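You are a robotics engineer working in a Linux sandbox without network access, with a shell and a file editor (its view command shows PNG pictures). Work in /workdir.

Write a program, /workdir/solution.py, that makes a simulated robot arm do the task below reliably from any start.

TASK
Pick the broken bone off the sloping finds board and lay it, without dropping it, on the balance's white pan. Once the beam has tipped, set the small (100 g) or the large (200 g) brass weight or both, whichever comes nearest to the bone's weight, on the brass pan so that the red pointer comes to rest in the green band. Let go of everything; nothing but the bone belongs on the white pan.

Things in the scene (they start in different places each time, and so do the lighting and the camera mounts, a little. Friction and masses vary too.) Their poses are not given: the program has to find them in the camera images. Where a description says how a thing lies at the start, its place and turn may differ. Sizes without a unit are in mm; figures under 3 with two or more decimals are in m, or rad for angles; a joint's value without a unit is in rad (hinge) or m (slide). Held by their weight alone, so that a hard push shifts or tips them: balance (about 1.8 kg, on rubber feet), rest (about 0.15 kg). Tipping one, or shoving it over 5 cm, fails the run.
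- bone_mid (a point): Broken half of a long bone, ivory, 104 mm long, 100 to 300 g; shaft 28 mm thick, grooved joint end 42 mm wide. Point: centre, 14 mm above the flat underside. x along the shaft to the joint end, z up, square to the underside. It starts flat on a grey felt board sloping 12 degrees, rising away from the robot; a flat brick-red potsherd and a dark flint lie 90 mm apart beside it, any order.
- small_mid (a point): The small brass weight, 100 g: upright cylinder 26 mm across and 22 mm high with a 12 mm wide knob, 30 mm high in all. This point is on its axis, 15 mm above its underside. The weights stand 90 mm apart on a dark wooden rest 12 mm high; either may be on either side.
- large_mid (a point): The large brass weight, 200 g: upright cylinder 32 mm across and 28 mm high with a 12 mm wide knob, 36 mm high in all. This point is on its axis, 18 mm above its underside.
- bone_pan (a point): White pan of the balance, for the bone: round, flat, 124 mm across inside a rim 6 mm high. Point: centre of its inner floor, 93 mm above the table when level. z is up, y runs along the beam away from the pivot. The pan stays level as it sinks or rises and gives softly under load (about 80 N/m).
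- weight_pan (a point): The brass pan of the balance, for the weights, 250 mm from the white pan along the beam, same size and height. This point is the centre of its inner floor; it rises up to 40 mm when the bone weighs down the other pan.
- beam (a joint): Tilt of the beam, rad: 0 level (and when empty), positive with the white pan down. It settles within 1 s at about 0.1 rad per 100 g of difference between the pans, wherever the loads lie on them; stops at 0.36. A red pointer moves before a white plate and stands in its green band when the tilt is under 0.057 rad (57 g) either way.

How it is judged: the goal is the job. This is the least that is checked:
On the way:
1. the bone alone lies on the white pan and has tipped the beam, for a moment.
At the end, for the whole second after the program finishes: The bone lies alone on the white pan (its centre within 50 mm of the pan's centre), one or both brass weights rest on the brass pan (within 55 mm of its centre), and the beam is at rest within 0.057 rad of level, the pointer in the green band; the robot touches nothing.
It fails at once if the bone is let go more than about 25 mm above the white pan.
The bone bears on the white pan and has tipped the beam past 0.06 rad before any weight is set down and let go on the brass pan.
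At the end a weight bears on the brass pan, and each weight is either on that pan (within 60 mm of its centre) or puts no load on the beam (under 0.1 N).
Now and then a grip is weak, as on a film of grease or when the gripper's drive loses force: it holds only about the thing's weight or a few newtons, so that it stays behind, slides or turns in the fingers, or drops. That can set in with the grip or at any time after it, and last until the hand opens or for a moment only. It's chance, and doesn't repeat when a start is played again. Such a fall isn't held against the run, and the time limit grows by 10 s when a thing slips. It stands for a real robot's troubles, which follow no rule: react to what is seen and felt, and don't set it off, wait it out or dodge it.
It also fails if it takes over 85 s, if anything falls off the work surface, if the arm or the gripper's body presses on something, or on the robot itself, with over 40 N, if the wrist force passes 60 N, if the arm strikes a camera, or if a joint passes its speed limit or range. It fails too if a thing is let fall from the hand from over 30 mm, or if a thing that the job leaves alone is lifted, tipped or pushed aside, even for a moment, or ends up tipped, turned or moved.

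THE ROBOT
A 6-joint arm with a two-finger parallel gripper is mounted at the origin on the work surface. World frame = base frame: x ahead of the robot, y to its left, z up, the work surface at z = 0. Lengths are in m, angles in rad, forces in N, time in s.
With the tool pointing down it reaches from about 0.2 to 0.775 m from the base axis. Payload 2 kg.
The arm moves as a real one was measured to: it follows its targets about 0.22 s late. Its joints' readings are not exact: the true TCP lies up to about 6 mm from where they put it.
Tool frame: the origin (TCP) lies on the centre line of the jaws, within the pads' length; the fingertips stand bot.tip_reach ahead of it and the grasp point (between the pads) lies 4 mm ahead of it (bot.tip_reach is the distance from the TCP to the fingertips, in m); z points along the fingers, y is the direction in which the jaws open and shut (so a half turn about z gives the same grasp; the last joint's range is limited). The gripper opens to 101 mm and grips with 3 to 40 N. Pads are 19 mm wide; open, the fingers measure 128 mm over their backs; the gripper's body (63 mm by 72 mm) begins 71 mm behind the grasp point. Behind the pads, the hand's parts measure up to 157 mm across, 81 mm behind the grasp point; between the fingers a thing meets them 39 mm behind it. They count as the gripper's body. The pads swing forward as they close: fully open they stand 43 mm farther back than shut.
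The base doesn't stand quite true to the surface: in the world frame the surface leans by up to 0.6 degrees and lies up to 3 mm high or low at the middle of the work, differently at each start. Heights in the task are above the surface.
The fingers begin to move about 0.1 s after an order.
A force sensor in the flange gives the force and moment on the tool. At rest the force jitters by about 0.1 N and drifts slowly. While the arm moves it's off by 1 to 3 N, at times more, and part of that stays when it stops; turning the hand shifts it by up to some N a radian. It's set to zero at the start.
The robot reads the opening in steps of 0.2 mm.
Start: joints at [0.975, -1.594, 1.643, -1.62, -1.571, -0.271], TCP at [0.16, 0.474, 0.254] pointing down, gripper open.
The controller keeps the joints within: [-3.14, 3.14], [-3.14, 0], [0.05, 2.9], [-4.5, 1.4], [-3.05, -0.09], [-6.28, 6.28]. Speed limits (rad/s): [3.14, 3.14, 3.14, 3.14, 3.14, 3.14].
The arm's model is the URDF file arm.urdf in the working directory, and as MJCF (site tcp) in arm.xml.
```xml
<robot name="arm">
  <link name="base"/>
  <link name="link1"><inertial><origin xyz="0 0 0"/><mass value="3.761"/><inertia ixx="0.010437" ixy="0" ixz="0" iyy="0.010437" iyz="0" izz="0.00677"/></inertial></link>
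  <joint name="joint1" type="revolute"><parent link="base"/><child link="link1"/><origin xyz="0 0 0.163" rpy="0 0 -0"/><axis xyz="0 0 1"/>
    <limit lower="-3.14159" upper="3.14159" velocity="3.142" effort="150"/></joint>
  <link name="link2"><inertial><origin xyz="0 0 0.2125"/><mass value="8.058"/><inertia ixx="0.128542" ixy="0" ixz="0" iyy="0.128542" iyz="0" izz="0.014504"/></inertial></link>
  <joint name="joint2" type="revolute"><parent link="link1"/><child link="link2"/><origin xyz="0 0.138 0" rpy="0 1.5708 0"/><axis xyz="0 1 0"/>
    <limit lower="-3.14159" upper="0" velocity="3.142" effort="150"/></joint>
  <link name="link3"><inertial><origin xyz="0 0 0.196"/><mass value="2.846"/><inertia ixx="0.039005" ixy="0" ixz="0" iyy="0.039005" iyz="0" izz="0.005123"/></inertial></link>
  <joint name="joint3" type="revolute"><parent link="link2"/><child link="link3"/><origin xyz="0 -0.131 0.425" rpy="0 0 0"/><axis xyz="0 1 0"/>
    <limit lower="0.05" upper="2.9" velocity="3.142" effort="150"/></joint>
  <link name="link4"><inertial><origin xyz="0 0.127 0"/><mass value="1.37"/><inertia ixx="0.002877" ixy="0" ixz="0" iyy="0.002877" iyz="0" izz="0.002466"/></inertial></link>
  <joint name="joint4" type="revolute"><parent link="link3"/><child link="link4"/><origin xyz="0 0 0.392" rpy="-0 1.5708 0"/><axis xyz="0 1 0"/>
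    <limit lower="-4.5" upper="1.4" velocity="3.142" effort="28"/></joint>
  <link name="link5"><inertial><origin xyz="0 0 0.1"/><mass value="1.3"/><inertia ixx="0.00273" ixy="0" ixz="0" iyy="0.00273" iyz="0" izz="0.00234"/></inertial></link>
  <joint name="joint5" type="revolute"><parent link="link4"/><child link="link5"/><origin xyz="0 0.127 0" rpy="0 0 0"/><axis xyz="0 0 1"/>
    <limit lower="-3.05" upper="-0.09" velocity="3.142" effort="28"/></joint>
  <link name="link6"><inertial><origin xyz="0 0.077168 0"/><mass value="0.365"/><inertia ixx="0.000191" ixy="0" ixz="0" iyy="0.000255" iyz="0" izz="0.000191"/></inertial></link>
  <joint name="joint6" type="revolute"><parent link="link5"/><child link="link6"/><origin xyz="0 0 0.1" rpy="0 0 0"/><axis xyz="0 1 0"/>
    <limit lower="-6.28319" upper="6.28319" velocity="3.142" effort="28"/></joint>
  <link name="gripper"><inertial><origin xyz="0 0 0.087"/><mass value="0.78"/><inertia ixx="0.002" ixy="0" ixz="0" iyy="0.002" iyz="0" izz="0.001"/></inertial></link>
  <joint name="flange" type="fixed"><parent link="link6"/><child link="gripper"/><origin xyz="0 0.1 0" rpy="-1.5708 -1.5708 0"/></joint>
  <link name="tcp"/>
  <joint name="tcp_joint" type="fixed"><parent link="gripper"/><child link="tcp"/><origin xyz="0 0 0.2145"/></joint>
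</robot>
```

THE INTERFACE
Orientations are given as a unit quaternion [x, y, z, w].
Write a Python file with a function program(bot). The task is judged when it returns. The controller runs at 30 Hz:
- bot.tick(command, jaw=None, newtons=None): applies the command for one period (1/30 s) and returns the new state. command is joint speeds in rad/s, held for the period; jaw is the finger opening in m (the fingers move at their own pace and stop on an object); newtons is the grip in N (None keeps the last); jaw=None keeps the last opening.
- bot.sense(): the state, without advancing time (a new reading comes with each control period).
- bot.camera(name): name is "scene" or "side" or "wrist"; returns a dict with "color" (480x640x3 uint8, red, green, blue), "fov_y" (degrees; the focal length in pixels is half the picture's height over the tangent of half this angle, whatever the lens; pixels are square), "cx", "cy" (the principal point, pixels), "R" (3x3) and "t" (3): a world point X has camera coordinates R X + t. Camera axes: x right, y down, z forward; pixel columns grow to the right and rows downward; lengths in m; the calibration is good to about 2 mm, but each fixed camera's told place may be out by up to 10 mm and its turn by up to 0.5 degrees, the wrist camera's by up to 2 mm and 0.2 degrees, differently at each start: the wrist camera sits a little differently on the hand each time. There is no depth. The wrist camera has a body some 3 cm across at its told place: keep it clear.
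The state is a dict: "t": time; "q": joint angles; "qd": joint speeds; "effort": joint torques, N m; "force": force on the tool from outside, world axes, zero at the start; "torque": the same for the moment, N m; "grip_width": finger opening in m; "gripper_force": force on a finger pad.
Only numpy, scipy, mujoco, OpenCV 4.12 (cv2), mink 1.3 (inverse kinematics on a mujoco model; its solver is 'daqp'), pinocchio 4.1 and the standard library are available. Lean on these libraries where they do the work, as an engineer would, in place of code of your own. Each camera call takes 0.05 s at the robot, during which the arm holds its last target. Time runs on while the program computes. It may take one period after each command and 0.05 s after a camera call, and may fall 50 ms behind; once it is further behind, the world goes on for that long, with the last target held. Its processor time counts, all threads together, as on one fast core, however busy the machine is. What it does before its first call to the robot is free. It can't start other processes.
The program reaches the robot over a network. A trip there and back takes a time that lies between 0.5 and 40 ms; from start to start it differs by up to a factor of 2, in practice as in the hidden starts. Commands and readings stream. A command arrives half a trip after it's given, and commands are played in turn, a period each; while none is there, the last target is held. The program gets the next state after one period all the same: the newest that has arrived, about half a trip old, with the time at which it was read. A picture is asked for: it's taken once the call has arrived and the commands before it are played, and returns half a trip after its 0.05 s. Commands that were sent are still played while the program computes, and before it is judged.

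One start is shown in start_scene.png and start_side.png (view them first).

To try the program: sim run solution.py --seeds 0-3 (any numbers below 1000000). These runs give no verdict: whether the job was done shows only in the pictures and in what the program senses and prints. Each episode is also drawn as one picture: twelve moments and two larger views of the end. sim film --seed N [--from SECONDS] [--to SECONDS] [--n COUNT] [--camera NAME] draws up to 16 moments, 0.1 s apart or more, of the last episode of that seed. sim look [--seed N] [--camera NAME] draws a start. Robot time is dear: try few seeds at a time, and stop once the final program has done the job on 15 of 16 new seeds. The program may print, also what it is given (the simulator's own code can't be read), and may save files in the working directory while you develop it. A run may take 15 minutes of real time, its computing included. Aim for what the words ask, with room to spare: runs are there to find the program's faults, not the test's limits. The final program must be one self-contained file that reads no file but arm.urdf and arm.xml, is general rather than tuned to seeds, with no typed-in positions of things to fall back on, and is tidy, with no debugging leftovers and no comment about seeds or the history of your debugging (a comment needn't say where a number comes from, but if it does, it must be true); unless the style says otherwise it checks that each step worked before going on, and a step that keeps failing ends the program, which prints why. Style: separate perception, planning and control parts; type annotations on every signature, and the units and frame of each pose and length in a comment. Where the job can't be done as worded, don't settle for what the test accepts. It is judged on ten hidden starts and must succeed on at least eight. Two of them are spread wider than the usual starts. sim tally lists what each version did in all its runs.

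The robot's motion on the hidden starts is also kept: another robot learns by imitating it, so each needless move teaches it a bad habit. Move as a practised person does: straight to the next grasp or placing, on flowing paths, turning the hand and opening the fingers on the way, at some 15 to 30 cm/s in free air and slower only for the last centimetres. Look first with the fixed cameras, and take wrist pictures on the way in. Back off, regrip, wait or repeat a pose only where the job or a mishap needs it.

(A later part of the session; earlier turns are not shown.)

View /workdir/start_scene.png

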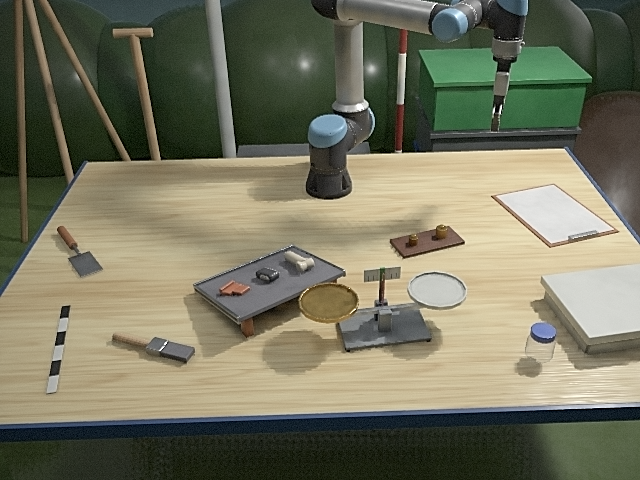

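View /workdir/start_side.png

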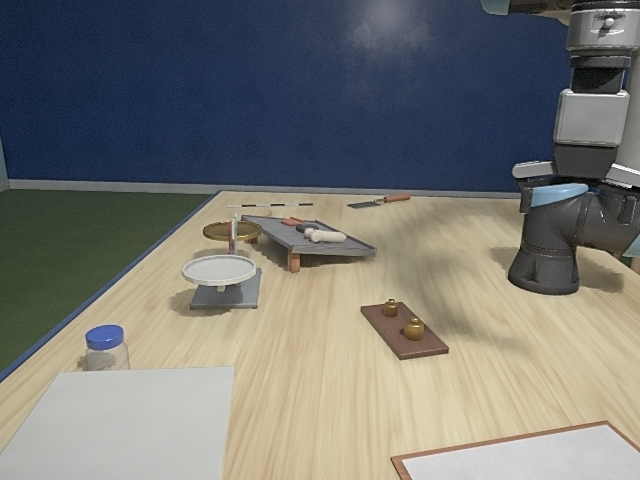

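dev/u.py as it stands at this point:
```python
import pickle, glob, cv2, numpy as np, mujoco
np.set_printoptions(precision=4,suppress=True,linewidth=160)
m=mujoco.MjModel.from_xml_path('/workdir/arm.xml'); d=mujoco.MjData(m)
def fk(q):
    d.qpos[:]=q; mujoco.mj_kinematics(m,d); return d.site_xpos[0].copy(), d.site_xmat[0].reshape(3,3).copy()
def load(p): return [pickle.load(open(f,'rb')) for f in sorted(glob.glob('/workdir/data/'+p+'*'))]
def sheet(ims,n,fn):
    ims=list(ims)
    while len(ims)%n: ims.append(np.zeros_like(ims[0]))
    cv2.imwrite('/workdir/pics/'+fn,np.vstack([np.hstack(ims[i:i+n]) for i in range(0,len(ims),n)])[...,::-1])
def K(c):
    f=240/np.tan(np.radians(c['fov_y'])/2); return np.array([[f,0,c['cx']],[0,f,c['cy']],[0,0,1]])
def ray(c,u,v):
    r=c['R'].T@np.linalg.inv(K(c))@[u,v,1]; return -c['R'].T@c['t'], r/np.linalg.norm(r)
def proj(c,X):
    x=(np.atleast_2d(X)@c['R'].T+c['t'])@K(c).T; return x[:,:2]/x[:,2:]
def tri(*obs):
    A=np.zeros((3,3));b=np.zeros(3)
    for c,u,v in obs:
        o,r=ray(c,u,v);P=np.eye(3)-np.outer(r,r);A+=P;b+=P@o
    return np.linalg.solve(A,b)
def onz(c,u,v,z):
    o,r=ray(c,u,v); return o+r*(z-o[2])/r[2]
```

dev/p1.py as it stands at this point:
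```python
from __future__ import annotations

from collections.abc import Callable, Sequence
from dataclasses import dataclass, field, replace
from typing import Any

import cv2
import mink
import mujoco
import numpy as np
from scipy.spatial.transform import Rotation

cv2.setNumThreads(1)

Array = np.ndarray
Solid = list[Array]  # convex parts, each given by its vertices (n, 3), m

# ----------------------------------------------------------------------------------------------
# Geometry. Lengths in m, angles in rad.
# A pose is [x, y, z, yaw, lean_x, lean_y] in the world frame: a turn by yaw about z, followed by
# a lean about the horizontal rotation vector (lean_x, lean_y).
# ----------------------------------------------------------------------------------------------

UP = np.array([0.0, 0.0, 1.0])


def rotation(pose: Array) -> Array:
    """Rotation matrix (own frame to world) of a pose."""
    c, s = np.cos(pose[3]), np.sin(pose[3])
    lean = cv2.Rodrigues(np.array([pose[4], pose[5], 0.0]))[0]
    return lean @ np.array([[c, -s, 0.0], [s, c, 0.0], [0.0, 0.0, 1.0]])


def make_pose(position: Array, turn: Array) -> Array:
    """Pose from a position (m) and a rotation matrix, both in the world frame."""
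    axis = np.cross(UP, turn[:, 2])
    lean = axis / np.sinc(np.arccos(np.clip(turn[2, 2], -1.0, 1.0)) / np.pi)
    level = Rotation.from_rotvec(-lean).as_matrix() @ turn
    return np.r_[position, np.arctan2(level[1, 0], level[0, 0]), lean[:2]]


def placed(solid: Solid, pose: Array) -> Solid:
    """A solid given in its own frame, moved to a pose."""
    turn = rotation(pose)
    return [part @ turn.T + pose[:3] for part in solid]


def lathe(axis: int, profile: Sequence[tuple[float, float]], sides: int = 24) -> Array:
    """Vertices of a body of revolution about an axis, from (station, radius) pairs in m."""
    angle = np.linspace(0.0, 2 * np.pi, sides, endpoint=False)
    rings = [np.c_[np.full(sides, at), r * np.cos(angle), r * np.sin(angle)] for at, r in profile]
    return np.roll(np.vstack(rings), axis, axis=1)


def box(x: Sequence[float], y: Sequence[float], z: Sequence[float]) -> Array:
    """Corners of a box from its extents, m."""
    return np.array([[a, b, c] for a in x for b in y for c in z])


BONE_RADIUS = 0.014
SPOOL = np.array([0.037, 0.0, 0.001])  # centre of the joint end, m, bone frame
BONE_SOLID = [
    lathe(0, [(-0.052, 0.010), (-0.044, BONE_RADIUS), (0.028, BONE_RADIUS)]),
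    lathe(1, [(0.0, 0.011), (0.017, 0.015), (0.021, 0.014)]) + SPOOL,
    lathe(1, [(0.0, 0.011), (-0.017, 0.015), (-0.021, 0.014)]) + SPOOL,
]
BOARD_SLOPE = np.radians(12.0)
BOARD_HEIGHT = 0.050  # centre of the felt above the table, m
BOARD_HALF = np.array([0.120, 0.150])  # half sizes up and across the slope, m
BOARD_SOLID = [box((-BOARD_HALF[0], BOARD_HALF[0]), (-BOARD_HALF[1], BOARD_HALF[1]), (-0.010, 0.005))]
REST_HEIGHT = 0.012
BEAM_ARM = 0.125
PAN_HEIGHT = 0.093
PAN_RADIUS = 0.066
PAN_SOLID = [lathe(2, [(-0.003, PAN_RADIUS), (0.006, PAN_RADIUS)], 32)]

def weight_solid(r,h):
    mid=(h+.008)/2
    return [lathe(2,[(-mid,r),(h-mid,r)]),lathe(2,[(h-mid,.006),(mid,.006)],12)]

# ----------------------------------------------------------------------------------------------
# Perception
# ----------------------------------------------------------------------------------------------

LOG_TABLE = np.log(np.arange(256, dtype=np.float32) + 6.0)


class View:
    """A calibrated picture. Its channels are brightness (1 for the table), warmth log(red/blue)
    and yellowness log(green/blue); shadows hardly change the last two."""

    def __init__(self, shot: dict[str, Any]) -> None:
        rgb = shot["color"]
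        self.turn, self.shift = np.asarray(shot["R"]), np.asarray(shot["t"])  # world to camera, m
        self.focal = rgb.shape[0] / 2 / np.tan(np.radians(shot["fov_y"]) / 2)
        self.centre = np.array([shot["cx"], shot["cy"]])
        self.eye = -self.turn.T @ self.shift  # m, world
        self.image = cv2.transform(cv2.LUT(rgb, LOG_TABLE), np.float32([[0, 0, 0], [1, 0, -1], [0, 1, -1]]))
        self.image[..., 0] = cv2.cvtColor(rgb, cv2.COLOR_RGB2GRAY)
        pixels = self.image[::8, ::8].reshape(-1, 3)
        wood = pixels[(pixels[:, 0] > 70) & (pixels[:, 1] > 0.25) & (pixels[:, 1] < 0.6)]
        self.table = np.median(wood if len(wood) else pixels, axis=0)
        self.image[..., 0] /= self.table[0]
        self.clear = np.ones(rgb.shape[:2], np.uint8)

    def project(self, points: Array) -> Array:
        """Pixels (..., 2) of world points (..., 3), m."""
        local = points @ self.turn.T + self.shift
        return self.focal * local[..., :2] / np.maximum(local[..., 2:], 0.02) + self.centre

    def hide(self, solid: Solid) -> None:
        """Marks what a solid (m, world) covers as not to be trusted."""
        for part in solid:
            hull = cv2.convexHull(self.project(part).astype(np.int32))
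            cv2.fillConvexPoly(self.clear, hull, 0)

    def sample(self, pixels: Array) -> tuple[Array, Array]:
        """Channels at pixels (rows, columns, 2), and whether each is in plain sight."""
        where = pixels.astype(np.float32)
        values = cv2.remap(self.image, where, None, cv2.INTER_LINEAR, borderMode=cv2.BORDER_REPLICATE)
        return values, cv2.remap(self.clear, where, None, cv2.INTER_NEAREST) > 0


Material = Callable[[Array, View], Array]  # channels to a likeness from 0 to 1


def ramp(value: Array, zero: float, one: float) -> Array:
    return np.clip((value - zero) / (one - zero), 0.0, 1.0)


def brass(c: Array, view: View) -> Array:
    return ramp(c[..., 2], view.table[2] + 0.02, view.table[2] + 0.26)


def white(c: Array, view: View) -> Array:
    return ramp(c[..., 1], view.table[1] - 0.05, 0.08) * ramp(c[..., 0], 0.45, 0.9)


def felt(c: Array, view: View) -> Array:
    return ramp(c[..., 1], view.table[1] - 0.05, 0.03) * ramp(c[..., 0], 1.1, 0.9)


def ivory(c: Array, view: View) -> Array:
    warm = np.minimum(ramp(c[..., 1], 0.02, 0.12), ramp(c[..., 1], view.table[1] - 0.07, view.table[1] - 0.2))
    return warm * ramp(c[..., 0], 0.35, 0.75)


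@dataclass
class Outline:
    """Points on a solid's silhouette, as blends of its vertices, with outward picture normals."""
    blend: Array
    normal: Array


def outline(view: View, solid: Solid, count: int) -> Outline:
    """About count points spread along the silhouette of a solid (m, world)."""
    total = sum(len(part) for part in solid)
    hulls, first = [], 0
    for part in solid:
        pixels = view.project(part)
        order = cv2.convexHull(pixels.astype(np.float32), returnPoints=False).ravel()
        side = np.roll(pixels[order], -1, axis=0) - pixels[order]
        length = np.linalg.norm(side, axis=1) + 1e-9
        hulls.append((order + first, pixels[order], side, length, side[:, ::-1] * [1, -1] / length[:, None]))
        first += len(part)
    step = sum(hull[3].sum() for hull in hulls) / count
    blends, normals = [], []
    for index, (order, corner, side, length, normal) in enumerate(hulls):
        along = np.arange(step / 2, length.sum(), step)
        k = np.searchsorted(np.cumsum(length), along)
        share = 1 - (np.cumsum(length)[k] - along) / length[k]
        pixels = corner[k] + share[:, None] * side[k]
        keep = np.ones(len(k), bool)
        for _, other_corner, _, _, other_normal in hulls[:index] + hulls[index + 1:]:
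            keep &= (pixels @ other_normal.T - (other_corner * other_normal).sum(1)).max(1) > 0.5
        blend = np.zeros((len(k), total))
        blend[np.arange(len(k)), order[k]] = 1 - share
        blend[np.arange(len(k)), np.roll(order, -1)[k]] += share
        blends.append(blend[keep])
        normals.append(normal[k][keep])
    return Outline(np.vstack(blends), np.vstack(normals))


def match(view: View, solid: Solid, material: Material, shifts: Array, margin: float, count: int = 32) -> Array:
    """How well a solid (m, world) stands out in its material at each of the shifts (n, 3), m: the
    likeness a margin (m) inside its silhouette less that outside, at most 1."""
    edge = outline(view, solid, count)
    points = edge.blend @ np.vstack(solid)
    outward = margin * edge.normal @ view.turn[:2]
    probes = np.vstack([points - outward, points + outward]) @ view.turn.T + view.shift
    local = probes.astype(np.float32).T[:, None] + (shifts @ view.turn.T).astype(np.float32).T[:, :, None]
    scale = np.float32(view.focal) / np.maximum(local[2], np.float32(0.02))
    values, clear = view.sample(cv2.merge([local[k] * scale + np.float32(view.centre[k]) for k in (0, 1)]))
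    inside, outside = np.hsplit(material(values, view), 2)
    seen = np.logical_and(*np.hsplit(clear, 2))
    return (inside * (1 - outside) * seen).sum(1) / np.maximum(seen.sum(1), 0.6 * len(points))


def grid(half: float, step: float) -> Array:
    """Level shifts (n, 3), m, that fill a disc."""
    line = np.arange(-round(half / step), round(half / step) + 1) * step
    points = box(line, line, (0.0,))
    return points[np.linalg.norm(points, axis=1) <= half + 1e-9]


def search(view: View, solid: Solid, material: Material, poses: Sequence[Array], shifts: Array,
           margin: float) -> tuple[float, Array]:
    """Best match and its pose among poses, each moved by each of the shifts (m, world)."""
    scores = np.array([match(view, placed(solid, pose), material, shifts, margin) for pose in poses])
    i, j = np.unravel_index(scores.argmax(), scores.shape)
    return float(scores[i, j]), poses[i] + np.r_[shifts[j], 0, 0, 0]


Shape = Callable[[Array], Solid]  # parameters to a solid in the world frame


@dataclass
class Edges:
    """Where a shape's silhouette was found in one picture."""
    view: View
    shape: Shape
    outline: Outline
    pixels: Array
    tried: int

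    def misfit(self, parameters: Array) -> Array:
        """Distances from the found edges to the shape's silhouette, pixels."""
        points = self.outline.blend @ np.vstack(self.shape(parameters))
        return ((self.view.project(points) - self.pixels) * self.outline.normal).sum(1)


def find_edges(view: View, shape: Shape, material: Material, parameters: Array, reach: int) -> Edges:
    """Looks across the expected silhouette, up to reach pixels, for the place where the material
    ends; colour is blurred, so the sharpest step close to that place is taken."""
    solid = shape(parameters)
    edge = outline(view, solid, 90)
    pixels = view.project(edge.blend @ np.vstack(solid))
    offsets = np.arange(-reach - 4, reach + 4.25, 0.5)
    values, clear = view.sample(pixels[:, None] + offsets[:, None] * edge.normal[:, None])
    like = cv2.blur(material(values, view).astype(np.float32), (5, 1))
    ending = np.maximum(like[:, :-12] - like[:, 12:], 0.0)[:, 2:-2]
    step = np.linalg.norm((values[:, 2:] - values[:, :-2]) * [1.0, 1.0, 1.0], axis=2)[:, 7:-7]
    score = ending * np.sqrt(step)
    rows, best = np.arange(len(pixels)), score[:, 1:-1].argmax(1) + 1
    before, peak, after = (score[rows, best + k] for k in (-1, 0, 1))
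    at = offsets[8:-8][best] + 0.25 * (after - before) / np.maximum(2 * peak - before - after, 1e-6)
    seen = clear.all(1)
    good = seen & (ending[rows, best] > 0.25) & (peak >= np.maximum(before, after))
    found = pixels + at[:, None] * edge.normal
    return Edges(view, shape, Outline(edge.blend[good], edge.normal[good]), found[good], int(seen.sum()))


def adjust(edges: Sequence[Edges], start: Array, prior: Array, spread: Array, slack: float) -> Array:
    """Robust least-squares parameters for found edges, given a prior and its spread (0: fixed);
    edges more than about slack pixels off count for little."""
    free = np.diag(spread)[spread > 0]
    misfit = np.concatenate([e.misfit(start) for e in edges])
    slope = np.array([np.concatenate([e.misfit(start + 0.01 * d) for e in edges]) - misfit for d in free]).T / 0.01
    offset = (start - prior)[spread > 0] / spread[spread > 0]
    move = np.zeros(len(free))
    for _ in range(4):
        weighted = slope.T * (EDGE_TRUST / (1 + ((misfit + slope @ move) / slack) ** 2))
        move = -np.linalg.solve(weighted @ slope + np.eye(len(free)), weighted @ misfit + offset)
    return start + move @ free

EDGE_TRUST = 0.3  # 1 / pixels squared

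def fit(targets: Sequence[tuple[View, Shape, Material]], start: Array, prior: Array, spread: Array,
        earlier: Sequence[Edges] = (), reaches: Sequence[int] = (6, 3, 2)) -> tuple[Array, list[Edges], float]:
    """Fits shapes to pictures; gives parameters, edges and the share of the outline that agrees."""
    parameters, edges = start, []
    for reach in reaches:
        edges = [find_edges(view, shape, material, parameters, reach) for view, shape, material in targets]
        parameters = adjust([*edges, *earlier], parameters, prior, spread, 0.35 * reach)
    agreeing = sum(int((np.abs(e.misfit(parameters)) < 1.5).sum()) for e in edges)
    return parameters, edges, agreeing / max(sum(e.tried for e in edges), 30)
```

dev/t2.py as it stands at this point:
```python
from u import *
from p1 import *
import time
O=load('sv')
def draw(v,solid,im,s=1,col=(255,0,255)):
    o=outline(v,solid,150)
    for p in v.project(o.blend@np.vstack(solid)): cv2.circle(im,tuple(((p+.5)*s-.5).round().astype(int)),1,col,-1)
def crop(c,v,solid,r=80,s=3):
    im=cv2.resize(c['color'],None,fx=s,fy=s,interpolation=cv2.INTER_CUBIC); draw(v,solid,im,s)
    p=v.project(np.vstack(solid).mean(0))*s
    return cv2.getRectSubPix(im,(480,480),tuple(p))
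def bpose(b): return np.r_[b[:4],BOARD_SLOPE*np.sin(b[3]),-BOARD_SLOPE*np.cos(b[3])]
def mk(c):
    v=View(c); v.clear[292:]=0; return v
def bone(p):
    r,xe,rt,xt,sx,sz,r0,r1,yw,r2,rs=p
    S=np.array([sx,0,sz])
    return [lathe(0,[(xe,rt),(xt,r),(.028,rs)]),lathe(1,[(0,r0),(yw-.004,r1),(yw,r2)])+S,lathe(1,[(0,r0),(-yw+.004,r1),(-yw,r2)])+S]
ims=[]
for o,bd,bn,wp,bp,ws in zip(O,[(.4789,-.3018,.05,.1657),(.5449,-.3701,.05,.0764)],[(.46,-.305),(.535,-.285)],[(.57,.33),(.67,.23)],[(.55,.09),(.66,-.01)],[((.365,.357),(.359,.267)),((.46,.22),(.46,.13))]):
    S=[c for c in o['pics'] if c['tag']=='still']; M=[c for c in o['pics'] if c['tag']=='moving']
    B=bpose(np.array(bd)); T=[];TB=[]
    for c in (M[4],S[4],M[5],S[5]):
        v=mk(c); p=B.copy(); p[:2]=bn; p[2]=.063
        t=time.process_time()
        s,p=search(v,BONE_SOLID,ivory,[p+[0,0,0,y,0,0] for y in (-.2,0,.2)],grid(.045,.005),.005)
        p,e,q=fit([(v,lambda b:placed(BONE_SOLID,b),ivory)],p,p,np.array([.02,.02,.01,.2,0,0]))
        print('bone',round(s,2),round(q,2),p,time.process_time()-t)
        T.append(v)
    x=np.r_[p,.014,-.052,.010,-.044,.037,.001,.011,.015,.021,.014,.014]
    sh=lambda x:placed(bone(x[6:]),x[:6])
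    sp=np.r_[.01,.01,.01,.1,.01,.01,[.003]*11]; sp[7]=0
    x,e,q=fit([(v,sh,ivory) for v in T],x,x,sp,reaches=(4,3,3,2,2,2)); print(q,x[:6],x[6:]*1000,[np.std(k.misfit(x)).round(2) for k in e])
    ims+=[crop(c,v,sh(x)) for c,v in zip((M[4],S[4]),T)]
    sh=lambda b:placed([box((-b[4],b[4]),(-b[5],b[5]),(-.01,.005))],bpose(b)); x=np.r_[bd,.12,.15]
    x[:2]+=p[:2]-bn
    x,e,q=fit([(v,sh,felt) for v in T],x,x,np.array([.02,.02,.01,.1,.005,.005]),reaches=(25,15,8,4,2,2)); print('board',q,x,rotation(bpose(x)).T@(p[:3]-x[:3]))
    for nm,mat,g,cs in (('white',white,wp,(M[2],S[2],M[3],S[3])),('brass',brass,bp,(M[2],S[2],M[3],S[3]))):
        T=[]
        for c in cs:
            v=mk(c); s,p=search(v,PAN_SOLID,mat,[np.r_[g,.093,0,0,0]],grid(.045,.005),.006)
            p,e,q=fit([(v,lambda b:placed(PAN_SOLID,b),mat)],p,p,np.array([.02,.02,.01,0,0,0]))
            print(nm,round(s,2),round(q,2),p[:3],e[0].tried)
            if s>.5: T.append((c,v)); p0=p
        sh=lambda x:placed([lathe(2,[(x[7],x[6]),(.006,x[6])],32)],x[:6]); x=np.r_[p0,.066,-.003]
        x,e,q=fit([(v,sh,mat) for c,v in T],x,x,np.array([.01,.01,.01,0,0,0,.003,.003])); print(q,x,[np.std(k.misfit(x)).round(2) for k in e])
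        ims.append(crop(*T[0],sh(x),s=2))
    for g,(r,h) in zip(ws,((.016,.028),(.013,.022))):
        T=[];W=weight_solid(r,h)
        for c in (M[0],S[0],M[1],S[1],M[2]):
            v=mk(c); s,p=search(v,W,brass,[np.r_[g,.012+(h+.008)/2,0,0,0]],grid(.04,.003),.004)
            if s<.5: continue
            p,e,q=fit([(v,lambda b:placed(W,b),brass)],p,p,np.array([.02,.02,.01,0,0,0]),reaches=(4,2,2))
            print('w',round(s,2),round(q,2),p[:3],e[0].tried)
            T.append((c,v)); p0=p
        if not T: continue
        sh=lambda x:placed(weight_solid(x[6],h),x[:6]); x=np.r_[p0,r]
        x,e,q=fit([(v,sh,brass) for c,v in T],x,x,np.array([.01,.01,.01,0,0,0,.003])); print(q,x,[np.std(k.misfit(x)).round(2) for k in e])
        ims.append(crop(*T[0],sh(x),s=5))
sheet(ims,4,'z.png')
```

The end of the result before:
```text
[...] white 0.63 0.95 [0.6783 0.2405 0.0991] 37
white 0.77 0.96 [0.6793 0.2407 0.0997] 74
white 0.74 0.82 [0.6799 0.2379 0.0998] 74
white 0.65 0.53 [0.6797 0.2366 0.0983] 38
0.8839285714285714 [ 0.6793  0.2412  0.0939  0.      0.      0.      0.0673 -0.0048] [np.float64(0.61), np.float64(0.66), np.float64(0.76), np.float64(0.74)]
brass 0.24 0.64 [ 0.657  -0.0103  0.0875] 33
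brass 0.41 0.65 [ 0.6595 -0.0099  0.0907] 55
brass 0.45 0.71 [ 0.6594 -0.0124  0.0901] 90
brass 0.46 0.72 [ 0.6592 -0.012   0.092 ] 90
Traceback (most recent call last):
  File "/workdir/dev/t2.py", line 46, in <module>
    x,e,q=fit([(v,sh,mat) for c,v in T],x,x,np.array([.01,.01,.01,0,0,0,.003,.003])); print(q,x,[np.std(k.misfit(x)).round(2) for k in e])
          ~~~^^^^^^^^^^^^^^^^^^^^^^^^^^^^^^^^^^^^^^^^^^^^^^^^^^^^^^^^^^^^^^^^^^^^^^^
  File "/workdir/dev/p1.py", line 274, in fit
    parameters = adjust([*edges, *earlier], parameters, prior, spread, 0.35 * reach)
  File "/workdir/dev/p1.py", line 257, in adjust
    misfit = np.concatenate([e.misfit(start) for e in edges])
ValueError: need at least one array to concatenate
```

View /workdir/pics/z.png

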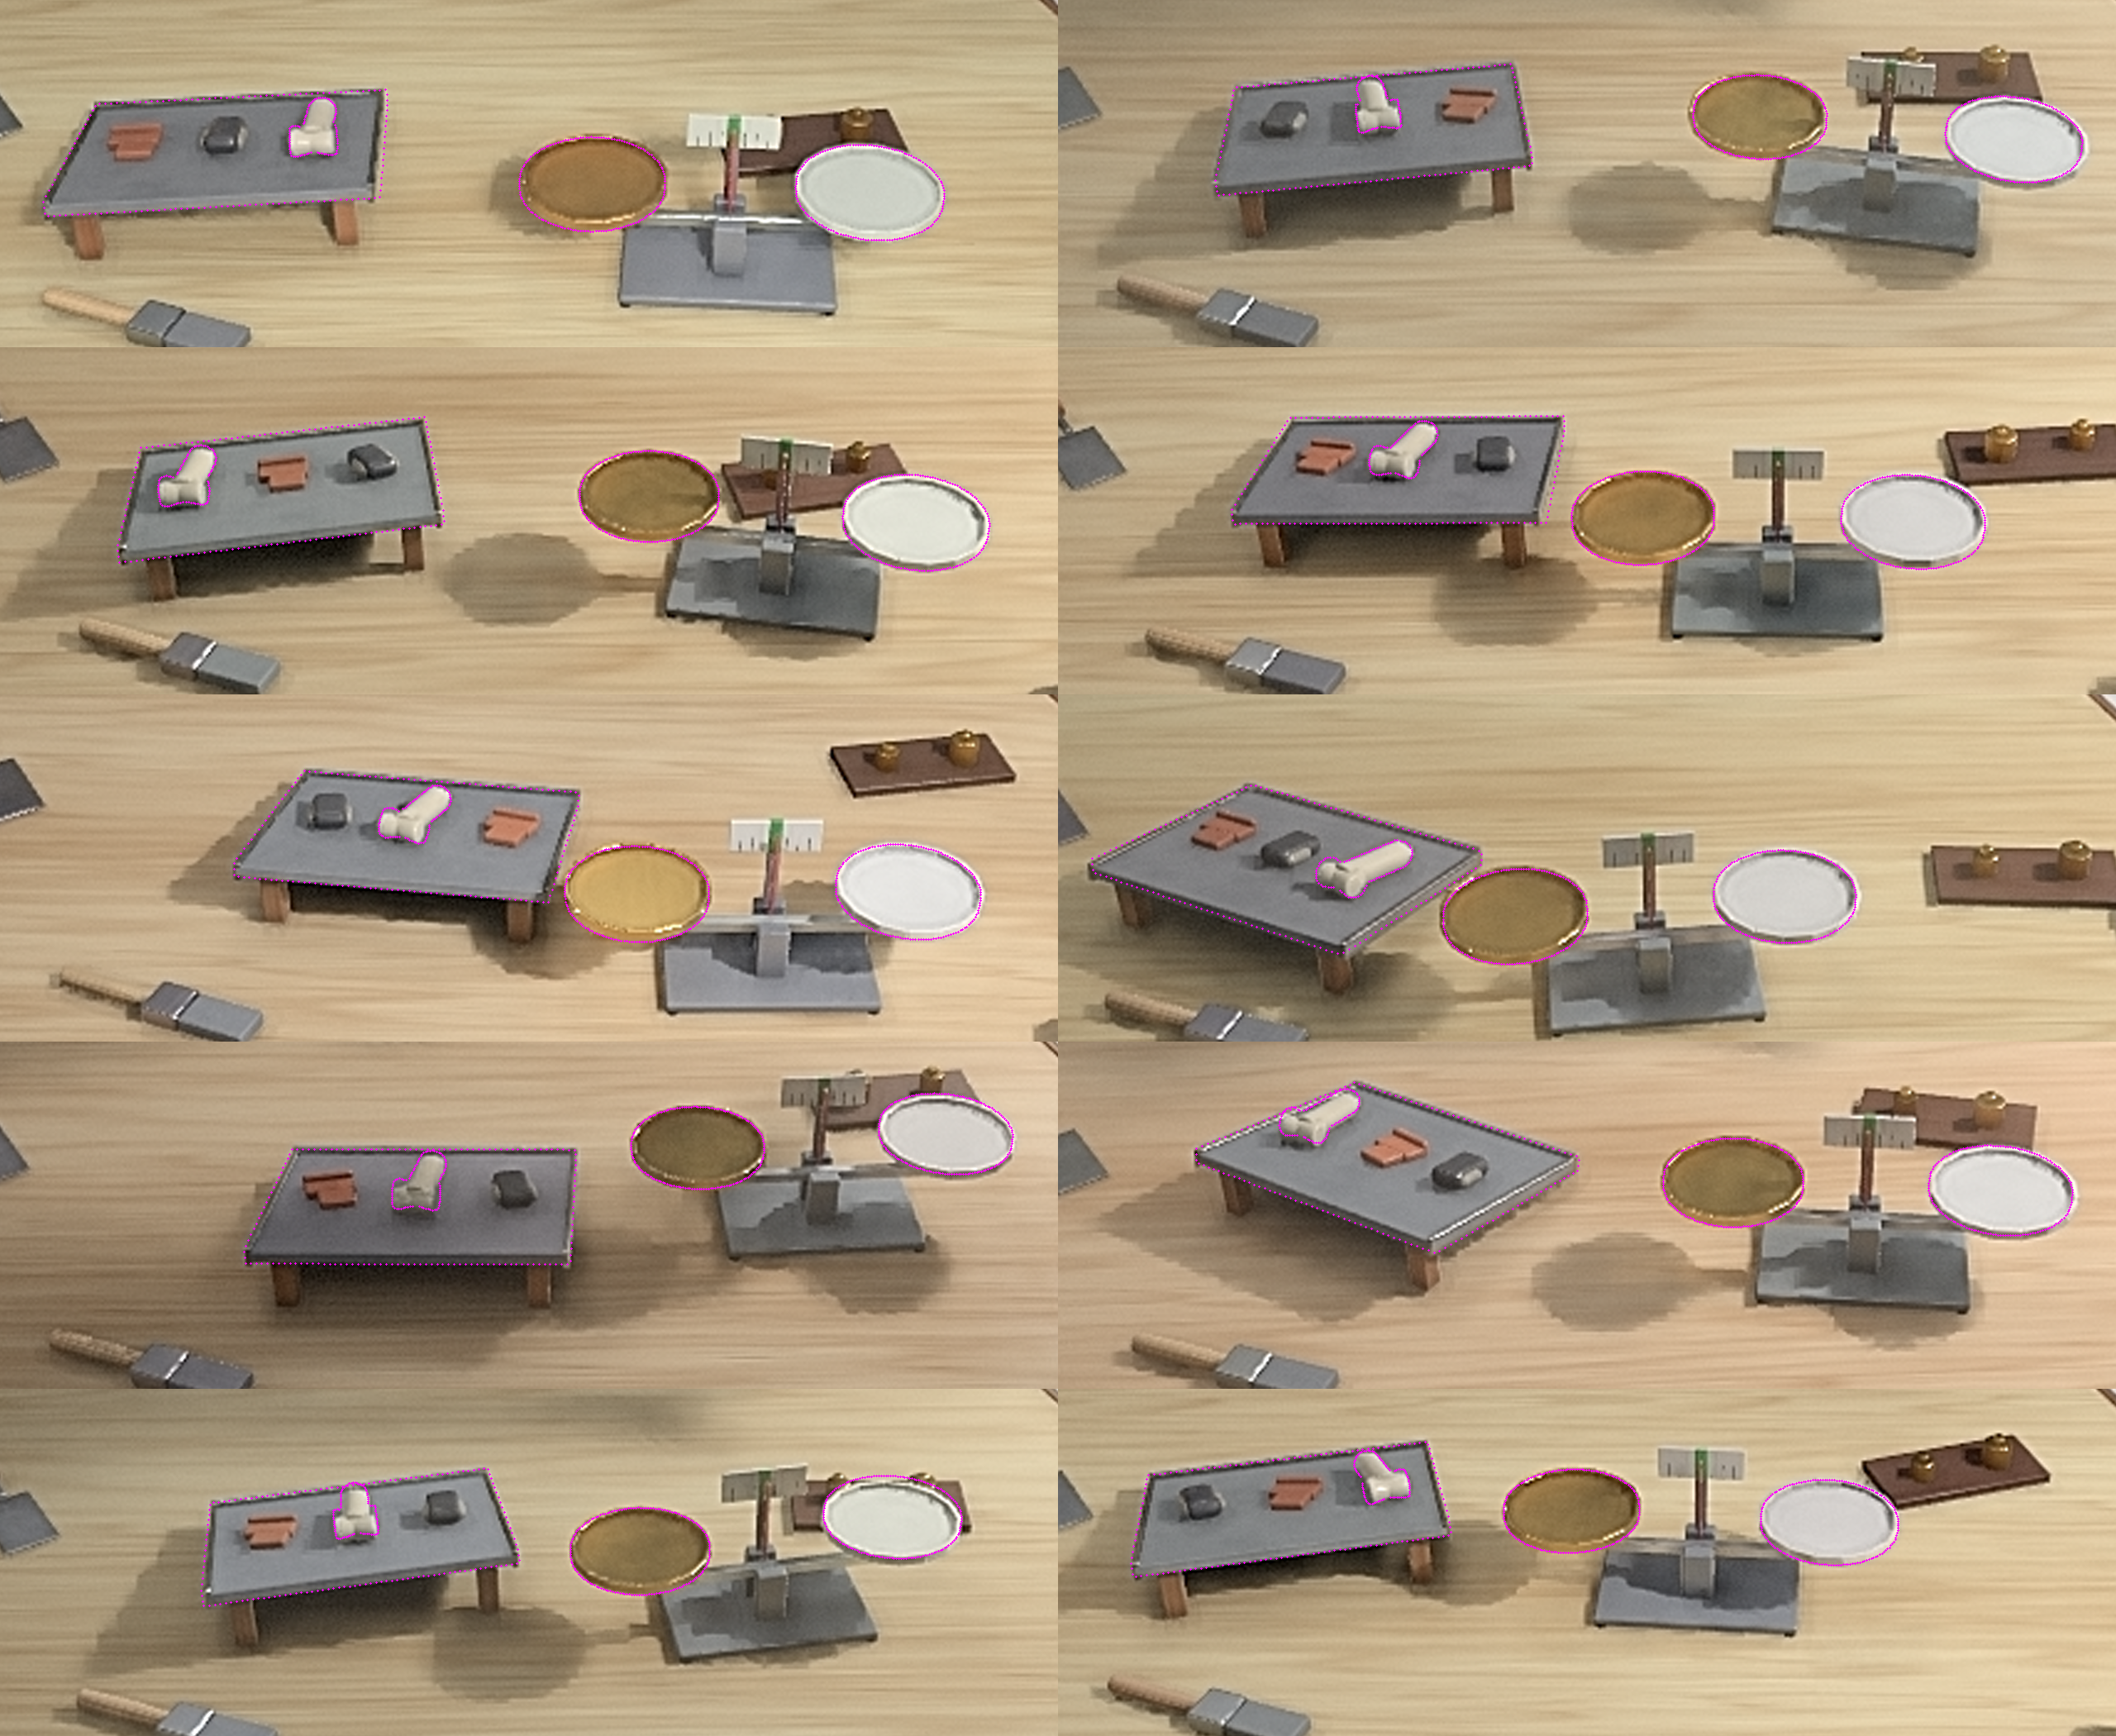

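```bash
cd /workdir; cat > dev/t3.py <<'E'
from u import *
from scipy.optimize import least_squares
O=load('sv');C=load('cap')
def line(c,a,b,ch):
    im=c['color'].astype(np.float32); f=cv2.GaussianBlur(im.mean(2),(0,0),.7)
    a,b=np.array(a,float),np.array(b,float); n=(b-a)[::-1]*[1,-1]/np.linalg.norm(b-a)
    P=a+np.linspace(0,1,60)[:,None]*(b-a); o=np.arange(-7,7.01,.25)
    pr=cv2.remap(f,(P[:,None]+o[:,None]*n).astype(np.float32),None,cv2.INTER_CUBIC)
    g=np.gradient(pr,axis=1)*ch
    d=o[g.argmax(1)]; s=np.linspace(-1,1,60)
    k=least_squares(lambda p:np.polyval(p,s)-d,[0,0,0],loss='soft_l1',f_scale=.3)
    Q=P+d[:,None]*n; F=K(c)[0,0]; x=(Q-[c['cx'],c['cy']])/F
    def r(p):
        y=x*(1-p[0]*(x**2).sum(1))[:,None]; return (y@[np.cos(p[1]),np.sin(p[1])]-p[2])*F/(1-p[0]*(x**2).sum(1))
    r2=least_squares(r,[0,np.arctan2(n[1],n[0]),x[30]@n],loss='soft_l1',f_scale=.3)
    print(k.x,np.median(abs(k.fun)),'k1',r2.x[0])
S=[c for c in O[0]['pics'] if c['tag']=='still']; M=[c for c in O[0]['pics'] if c['tag']=='moving']
S1=[c for c in O[1]['pics'] if c['tag']=='still']
for ch in (1,-1):
    line(S[4],(170,62),(520,2),ch); line(S[5],(70,220),(180,3),ch); line(O[0]['pics'][2],(3,243),(120,378),ch); line(S1[5],(320,255),(560,8),ch)
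    line(C[0]['scene'],(5,418),(635,407),ch); line(C[3]['scene'],(5,412),(635,399),ch); print()
sheet([C[0]['scene']['color'],C[0]['side']['color'],C[3]['scene']['color'],C[3]['side']['color']],2,'z.png')
# bundle on matched features
sift=cv2.SIFT_create(contrastThreshold=.01)
for o in O:
    V=[c for c in o['pics'] if c['tag'] in('still','moving')]; mask=np.zeros((480,640),np.uint8); mask[:285]=255
    F=[sift.detectAndCompute(cv2.cvtColor(c['color'],cv2.COLOR_RGB2GRAY),mask) for c in V]; pr=[]
    for i in range(len(V)-1):
        for j in (i+1,i+2):
            if j>=len(V): continue
            ms=[a for a,b in cv2.BFMatcher().knnMatch(F[i][1],F[j][1],k=2) if a.distance<.65*b.distance]
            if len(ms)>8: pr.append((V[i],V[j],np.array([F[i][0][a.queryIdx].pt for a in ms]),np.array([F[j][0][a.trainIdx].pt for a in ms])))
    def hit(c,uv,p):
        x=(uv-[c['cx'],c['cy']])/K(c)[0,0]/(1+p[4]); x=x*(1-p[0]*(x**2).sum(1))[:,None]
        r=np.c_[x,np.ones(len(x))]@cv2.Rodrigues(p[5:8])[0]@c['R']; e=-c['R'].T@(c['t']+p[8:11])
        n=np.array([p[2],p[3],1]); return e+r*((p[1]-(e-[.5,0,0])@n)/(r@n))[:,None]
    f=lambda p:np.r_[np.concatenate([(hit(a,u,p)-hit(b,v,p))[:,:2].ravel() for a,b,u,v in pr])*1000,p[4]*3000,p[5:8]*300,p[8:]*500]
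    r=least_squares(f,np.zeros(11),loss='cauchy',f_scale=.7); print(r.x,len(r.fun),np.median(abs(r.fun)),np.median(abs(f(np.zeros(11)))))
E
python dev/t3.py
```

```text
[-0.478   1.3614  5.544 ] 0.17089126013664968 k1 -0.00935077592567756
[-7.4054 -2.2764  5.5094] 1.3726749082724012 k1 -0.1841761689343248
[0.732  6.5118 1.2889] 1.5954247558489407 k1 0.0939807120047598
[-2.1238 -2.0299 -0.7105] 0.6877497855323826 k1 0.2349142215124794
[0.113  0.5259 2.078 ] 0.08593277930180032 k1 -0.002917289675253443
[-0.4386  0.9738  2.0017] 0.19780789801984167 k1 0.012842653889351316

[-0.2002  1.632   3.0605] 0.20408497112216573 k1 -0.0037177570522952275
[-0.1684  0.959   5.0745] 1.401879117287784 k1 0.03337119404081163
[-1.5687 -1.9055  0.9772] 2.77853175634779 k1 0.34033948284094995
[-0.0238  1.0185  2.286 ] 0.13796322447156628 k1 -1.8783201438549197
[ 1.1541 -0.1355 -0.8391] 0.3937267900746654 k1 -0.02891615293955987
[-0.0511  1.1598 -0.1806] 0.14301425674364354 k1 0.001495301034372803

[-0.0068  0.0047  0.0059  0.0098  0.      0.0063 -0.0116 -0.0022  0.0057  0.0044  0.0002] 1621 4.064164402538428 4.601667803683124
[ 0.0005 -0.0013 -0.0037 -0.0065 -0.      0.0034 -0.0023  0.0011 -0.      0.003   0.0003] 2283 1.4794306166622944 1.5146667041086026
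```

```bash
cd /workdir; python - <<'E'
import re
s=open('dev/p1.py').read()
s=s.replace("""    return ramp(c[..., 2], view.table[2] + 0.02, view.table[2] + 0.26)""","""    return ramp(0.3 * (c[..., 1] - view.table[1]) + 0.7 * (c[..., 2] - view.table[2]), 0.02, 0.20)""")
s=s.replace("""[1.0, 1.0, 1.0], axis=2)""","""[1.0, 1.0, 1.0], axis=2)""")
s=s.replace("score = ending * np.sqrt(step)","score = ending * step ** POW")
s=s.replace("EDGE_TRUST = 0.3","POW=.5\nEDGE_TRUST = 0.3")
s=s.replace("SPOOL = np.array([0.037, 0.0, 0.001])","SPOOL = np.array([0.037, 0.0, 0.0007])").replace("(-0.052, 0.010)","(-0.0525, 0.012)").replace("0.017, 0.015), (0.021, 0.014)","0.0165, 0.0145), (0.0205, 0.0122)").replace("0.017, 0.015), (-0.021, 0.014)","0.0165, 0.0145), (-0.0205, 0.0122)")
open('dev/p1.py','w').write(s)
s=open('dev/t2.py').read()
s=s.replace("def crop(c,v,solid,r=80,s=3):","def crop(c,v,solid,r=80,s=3,e=None):").replace("draw(v,solid,im,s)\n","draw(v,solid,im,s)\n    for p in e.pixels: cv2.circle(im,tuple(((p+.5)*s-.5).round().astype(int)),2,(0,255,0),-1)\n")
s=s.replace("crop(c,v,sh(x)) for c,v in zip((M[4],S[4]),T)","crop(c,v,sh(x),e=k,s=4) for c,v,k in zip((M[4],S[4]),T,e)").replace("s=2))","s=2.6,e=e[0]))".replace('2.6','3')).replace("s=5))","s=8,e=e[0]))")
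s=s.replace("((.46,.22),(.46,.13))","((.47,.235),(.47,.145))")
open('dev/t2.py','w').write(s)
E
python dev/t2.py | sed 's/np.float64//g'
```

View /workdir/pics/z.png

```text
bone 0.71 0.91 [ 0.5016 -0.3072  0.0586  0.2687  0.0345 -0.2066] 0.017882298000000074
bone 0.62 0.9 [ 0.5022 -0.3059  0.0592  0.2745  0.0345 -0.2066] 0.016922215000000018
bone 0.67 0.9 [ 0.5023 -0.3036  0.0594  0.2701  0.0345 -0.2066] 0.004776838000000061
bone 0.66 0.95 [ 0.5033 -0.302   0.0595  0.2713  0.0345 -0.2066] 0.004743916999999986
0.9246861924686193 [ 0.5041 -0.3041  0.0665  0.2692  0.0364 -0.2064] [ 13.6206 -52.      11.4267 -43.5707  35.9973   0.6337  10.9691  14.2384  19.9863  11.7592  13.7241] [(0.64), (0.91), (0.45), (0.6)]
board 0.8656126482213439 [ 0.5067 -0.3065  0.0507  0.1565  0.1211  0.1474] [-0.0007  0.005   0.0091]
white 0.62 0.66 [0.6029 0.3345 0.0788] 90
white 0.69 0.93 [0.603  0.3311 0.1045] 90
white 0.81 0.81 [0.5996 0.3364 0.0977] 52
white 0.16 0.11 [0.5815 0.2927 0.0931] 37
0.9638009049773756 [0.6028 0.331  0.1036 0.     0.     0.     0.0667 0.0013] [(0.54), (0.54), (0.67)]
brass 0.97 0.83 [0.5574 0.083  0.0964] 90
brass 0.96 0.9 [0.5581 0.0854 0.099 ] 73
brass 0.99 0.82 [0.5569 0.0817 0.0962] 72
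brass 0.98 0.9 [0.5566 0.0814 0.0966] 72
0.8798701298701299 [ 0.5561  0.0823  0.0948  0.      0.      0.      0.0662 -0.0054] [(0.84), (0.85), (0.87), (0.8)]
w 0.74 0.8 [0.3686 0.353  0.025 ] 65
w 0.83 0.86 [0.3647 0.3595 0.0281] 65
w 0.78 0.91 [0.3631 0.3612 0.0273] 66
w 0.78 0.92 [0.3637 0.3611 0.0289] 66
w 0.69 0.77 [0.3613 0.3586 0.0295] 25
0.8591549295774648 [0.3662 0.3571 0.0363 0.     0.     0.     0.0155] [(0.62), (0.66), (0.56), (0.56), (0.79)]
w 0.85 0.9 [0.3616 0.2617 0.0207] 62
w 0.81 0.92 [0.3602 0.2658 0.0287] 61
w 0.89 0.97 [0.3575 0.2683 0.0224] 62
w 0.79 0.9 [0.3578 0.2694 0.0235] 62
w 0.6 0.57 [0.3576 0.266  0.0274] 20
0.8893129770992366 [0.3606 0.2665 0.032  0.     0.     0.     0.0125] [(0.57), (0.71), (0.69), (0.8), (0.87)]
bone 0.65 0.92 [ 0.5221 -0.2882  0.0594  0.0256  0.016  -0.2088] 0.005436758000000097
bone 0.6 0.87 [ 0.5222 -0.2873  0.0596  0.0291  0.016  -0.2088] 0.004883486999999853
bone 0.6 0.9 [ 0.5231 -0.2856  0.0594  0.0244  0.016  -0.2088] 0.004878028000000034
bone 0.56 0.87 [ 0.524  -0.2851  0.0606  0.0248  0.016  -0.2088] 0.0048346169999999855
0.8861788617886179 [ 0.5239 -0.2864  0.0645  0.0263  0.0172 -0.2088] [ 13.7499 -52.      11.885  -43.5839  36.5398   0.7075  10.615   14.0429  19.9574  12.15    13.7562] [(0.52), (0.73), (0.47), (0.58)]
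board 0.8426395939086294 [ 0.5323 -0.3768  0.0508  0.073   0.1206  0.1497] [0.0005 0.0921 0.0099]
white 0.63 0.95 [0.6783 0.2405 0.0991] 37
white 0.77 0.96 [0.6793 0.2407 0.0997] 74
white 0.74 0.82 [0.6799 0.2379 0.0998] 74
white 0.65 0.53 [0.6797 0.2366 0.0983] 38
0.8839285714285714 [ 0.6793  0.2412  0.0939  0.      0.      0.      0.0673 -0.0048] [(0.61), (0.66), (0.76), (0.74)]
brass 0.41 0.88 [ 0.6565 -0.0081  0.0937] 32
brass 0.68 0.79 [ 0.6581 -0.0066  0.0936] 56
brass 0.73 0.79 [ 0.6596 -0.0117  0.0909] 90
brass 0.73 0.81 [ 0.6593 -0.012   0.0916] 90
0.851063829787234 [ 0.6592 -0.0121  0.0893  0.      0.      0.      0.0664 -0.0053] [(0.81), (0.83), (0.84)]
w 0.67 0.88 [0.4826 0.2624 0.0214] 65
w 0.69 0.91 [0.4794 0.2666 0.0262] 65
w 0.56 0.82 [0.4787 0.2688 0.0212] 65
w 0.55 0.83 [0.4743 0.268  0.0194] 66
0.7019607843137254 [0.4783 0.2668 0.0304 0.     0.     0.     0.0146] [(0.95), (0.7), (0.79), (0.89)]
w 0.64 0.71 [0.4841 0.1732 0.0244] 34
w 0.59 0.53 [0.4863 0.1696 0.0242] 51
w 0.63 0.89 [0.4828 0.174  0.0166] 61
w 0.6 0.95 [0.4816 0.176  0.0156] 61
w 0.64 0.9 [0.477  0.1749 0.0148] 62
0.7896678966789668 [0.4814 0.1751 0.0261 0.     0.     0.     0.0117] [(0.78), (0.91), (0.86), (0.63), (0.68)]
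```

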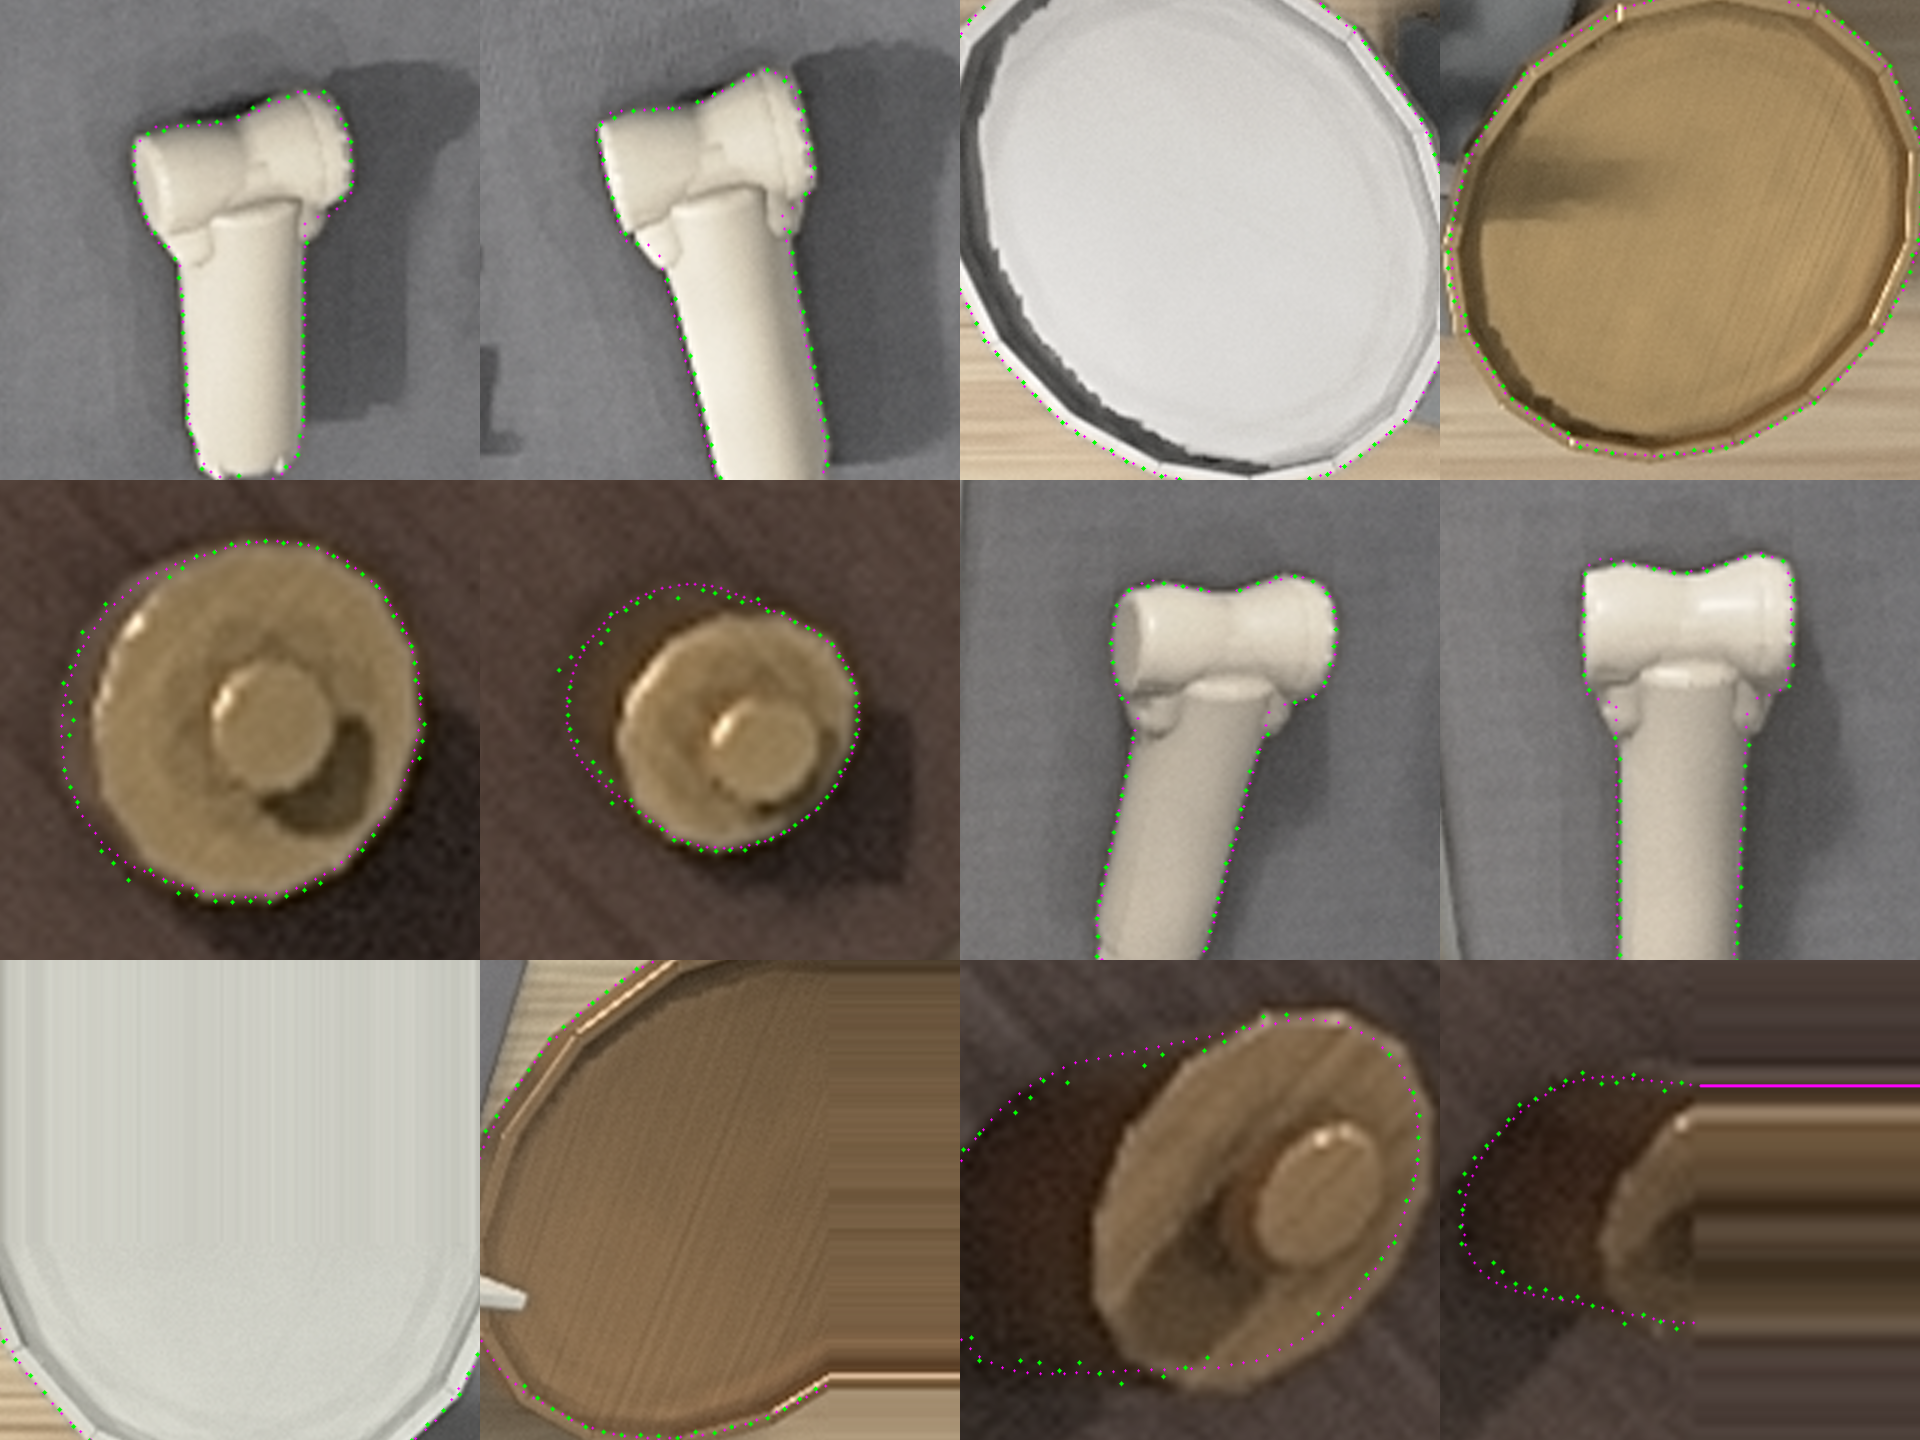

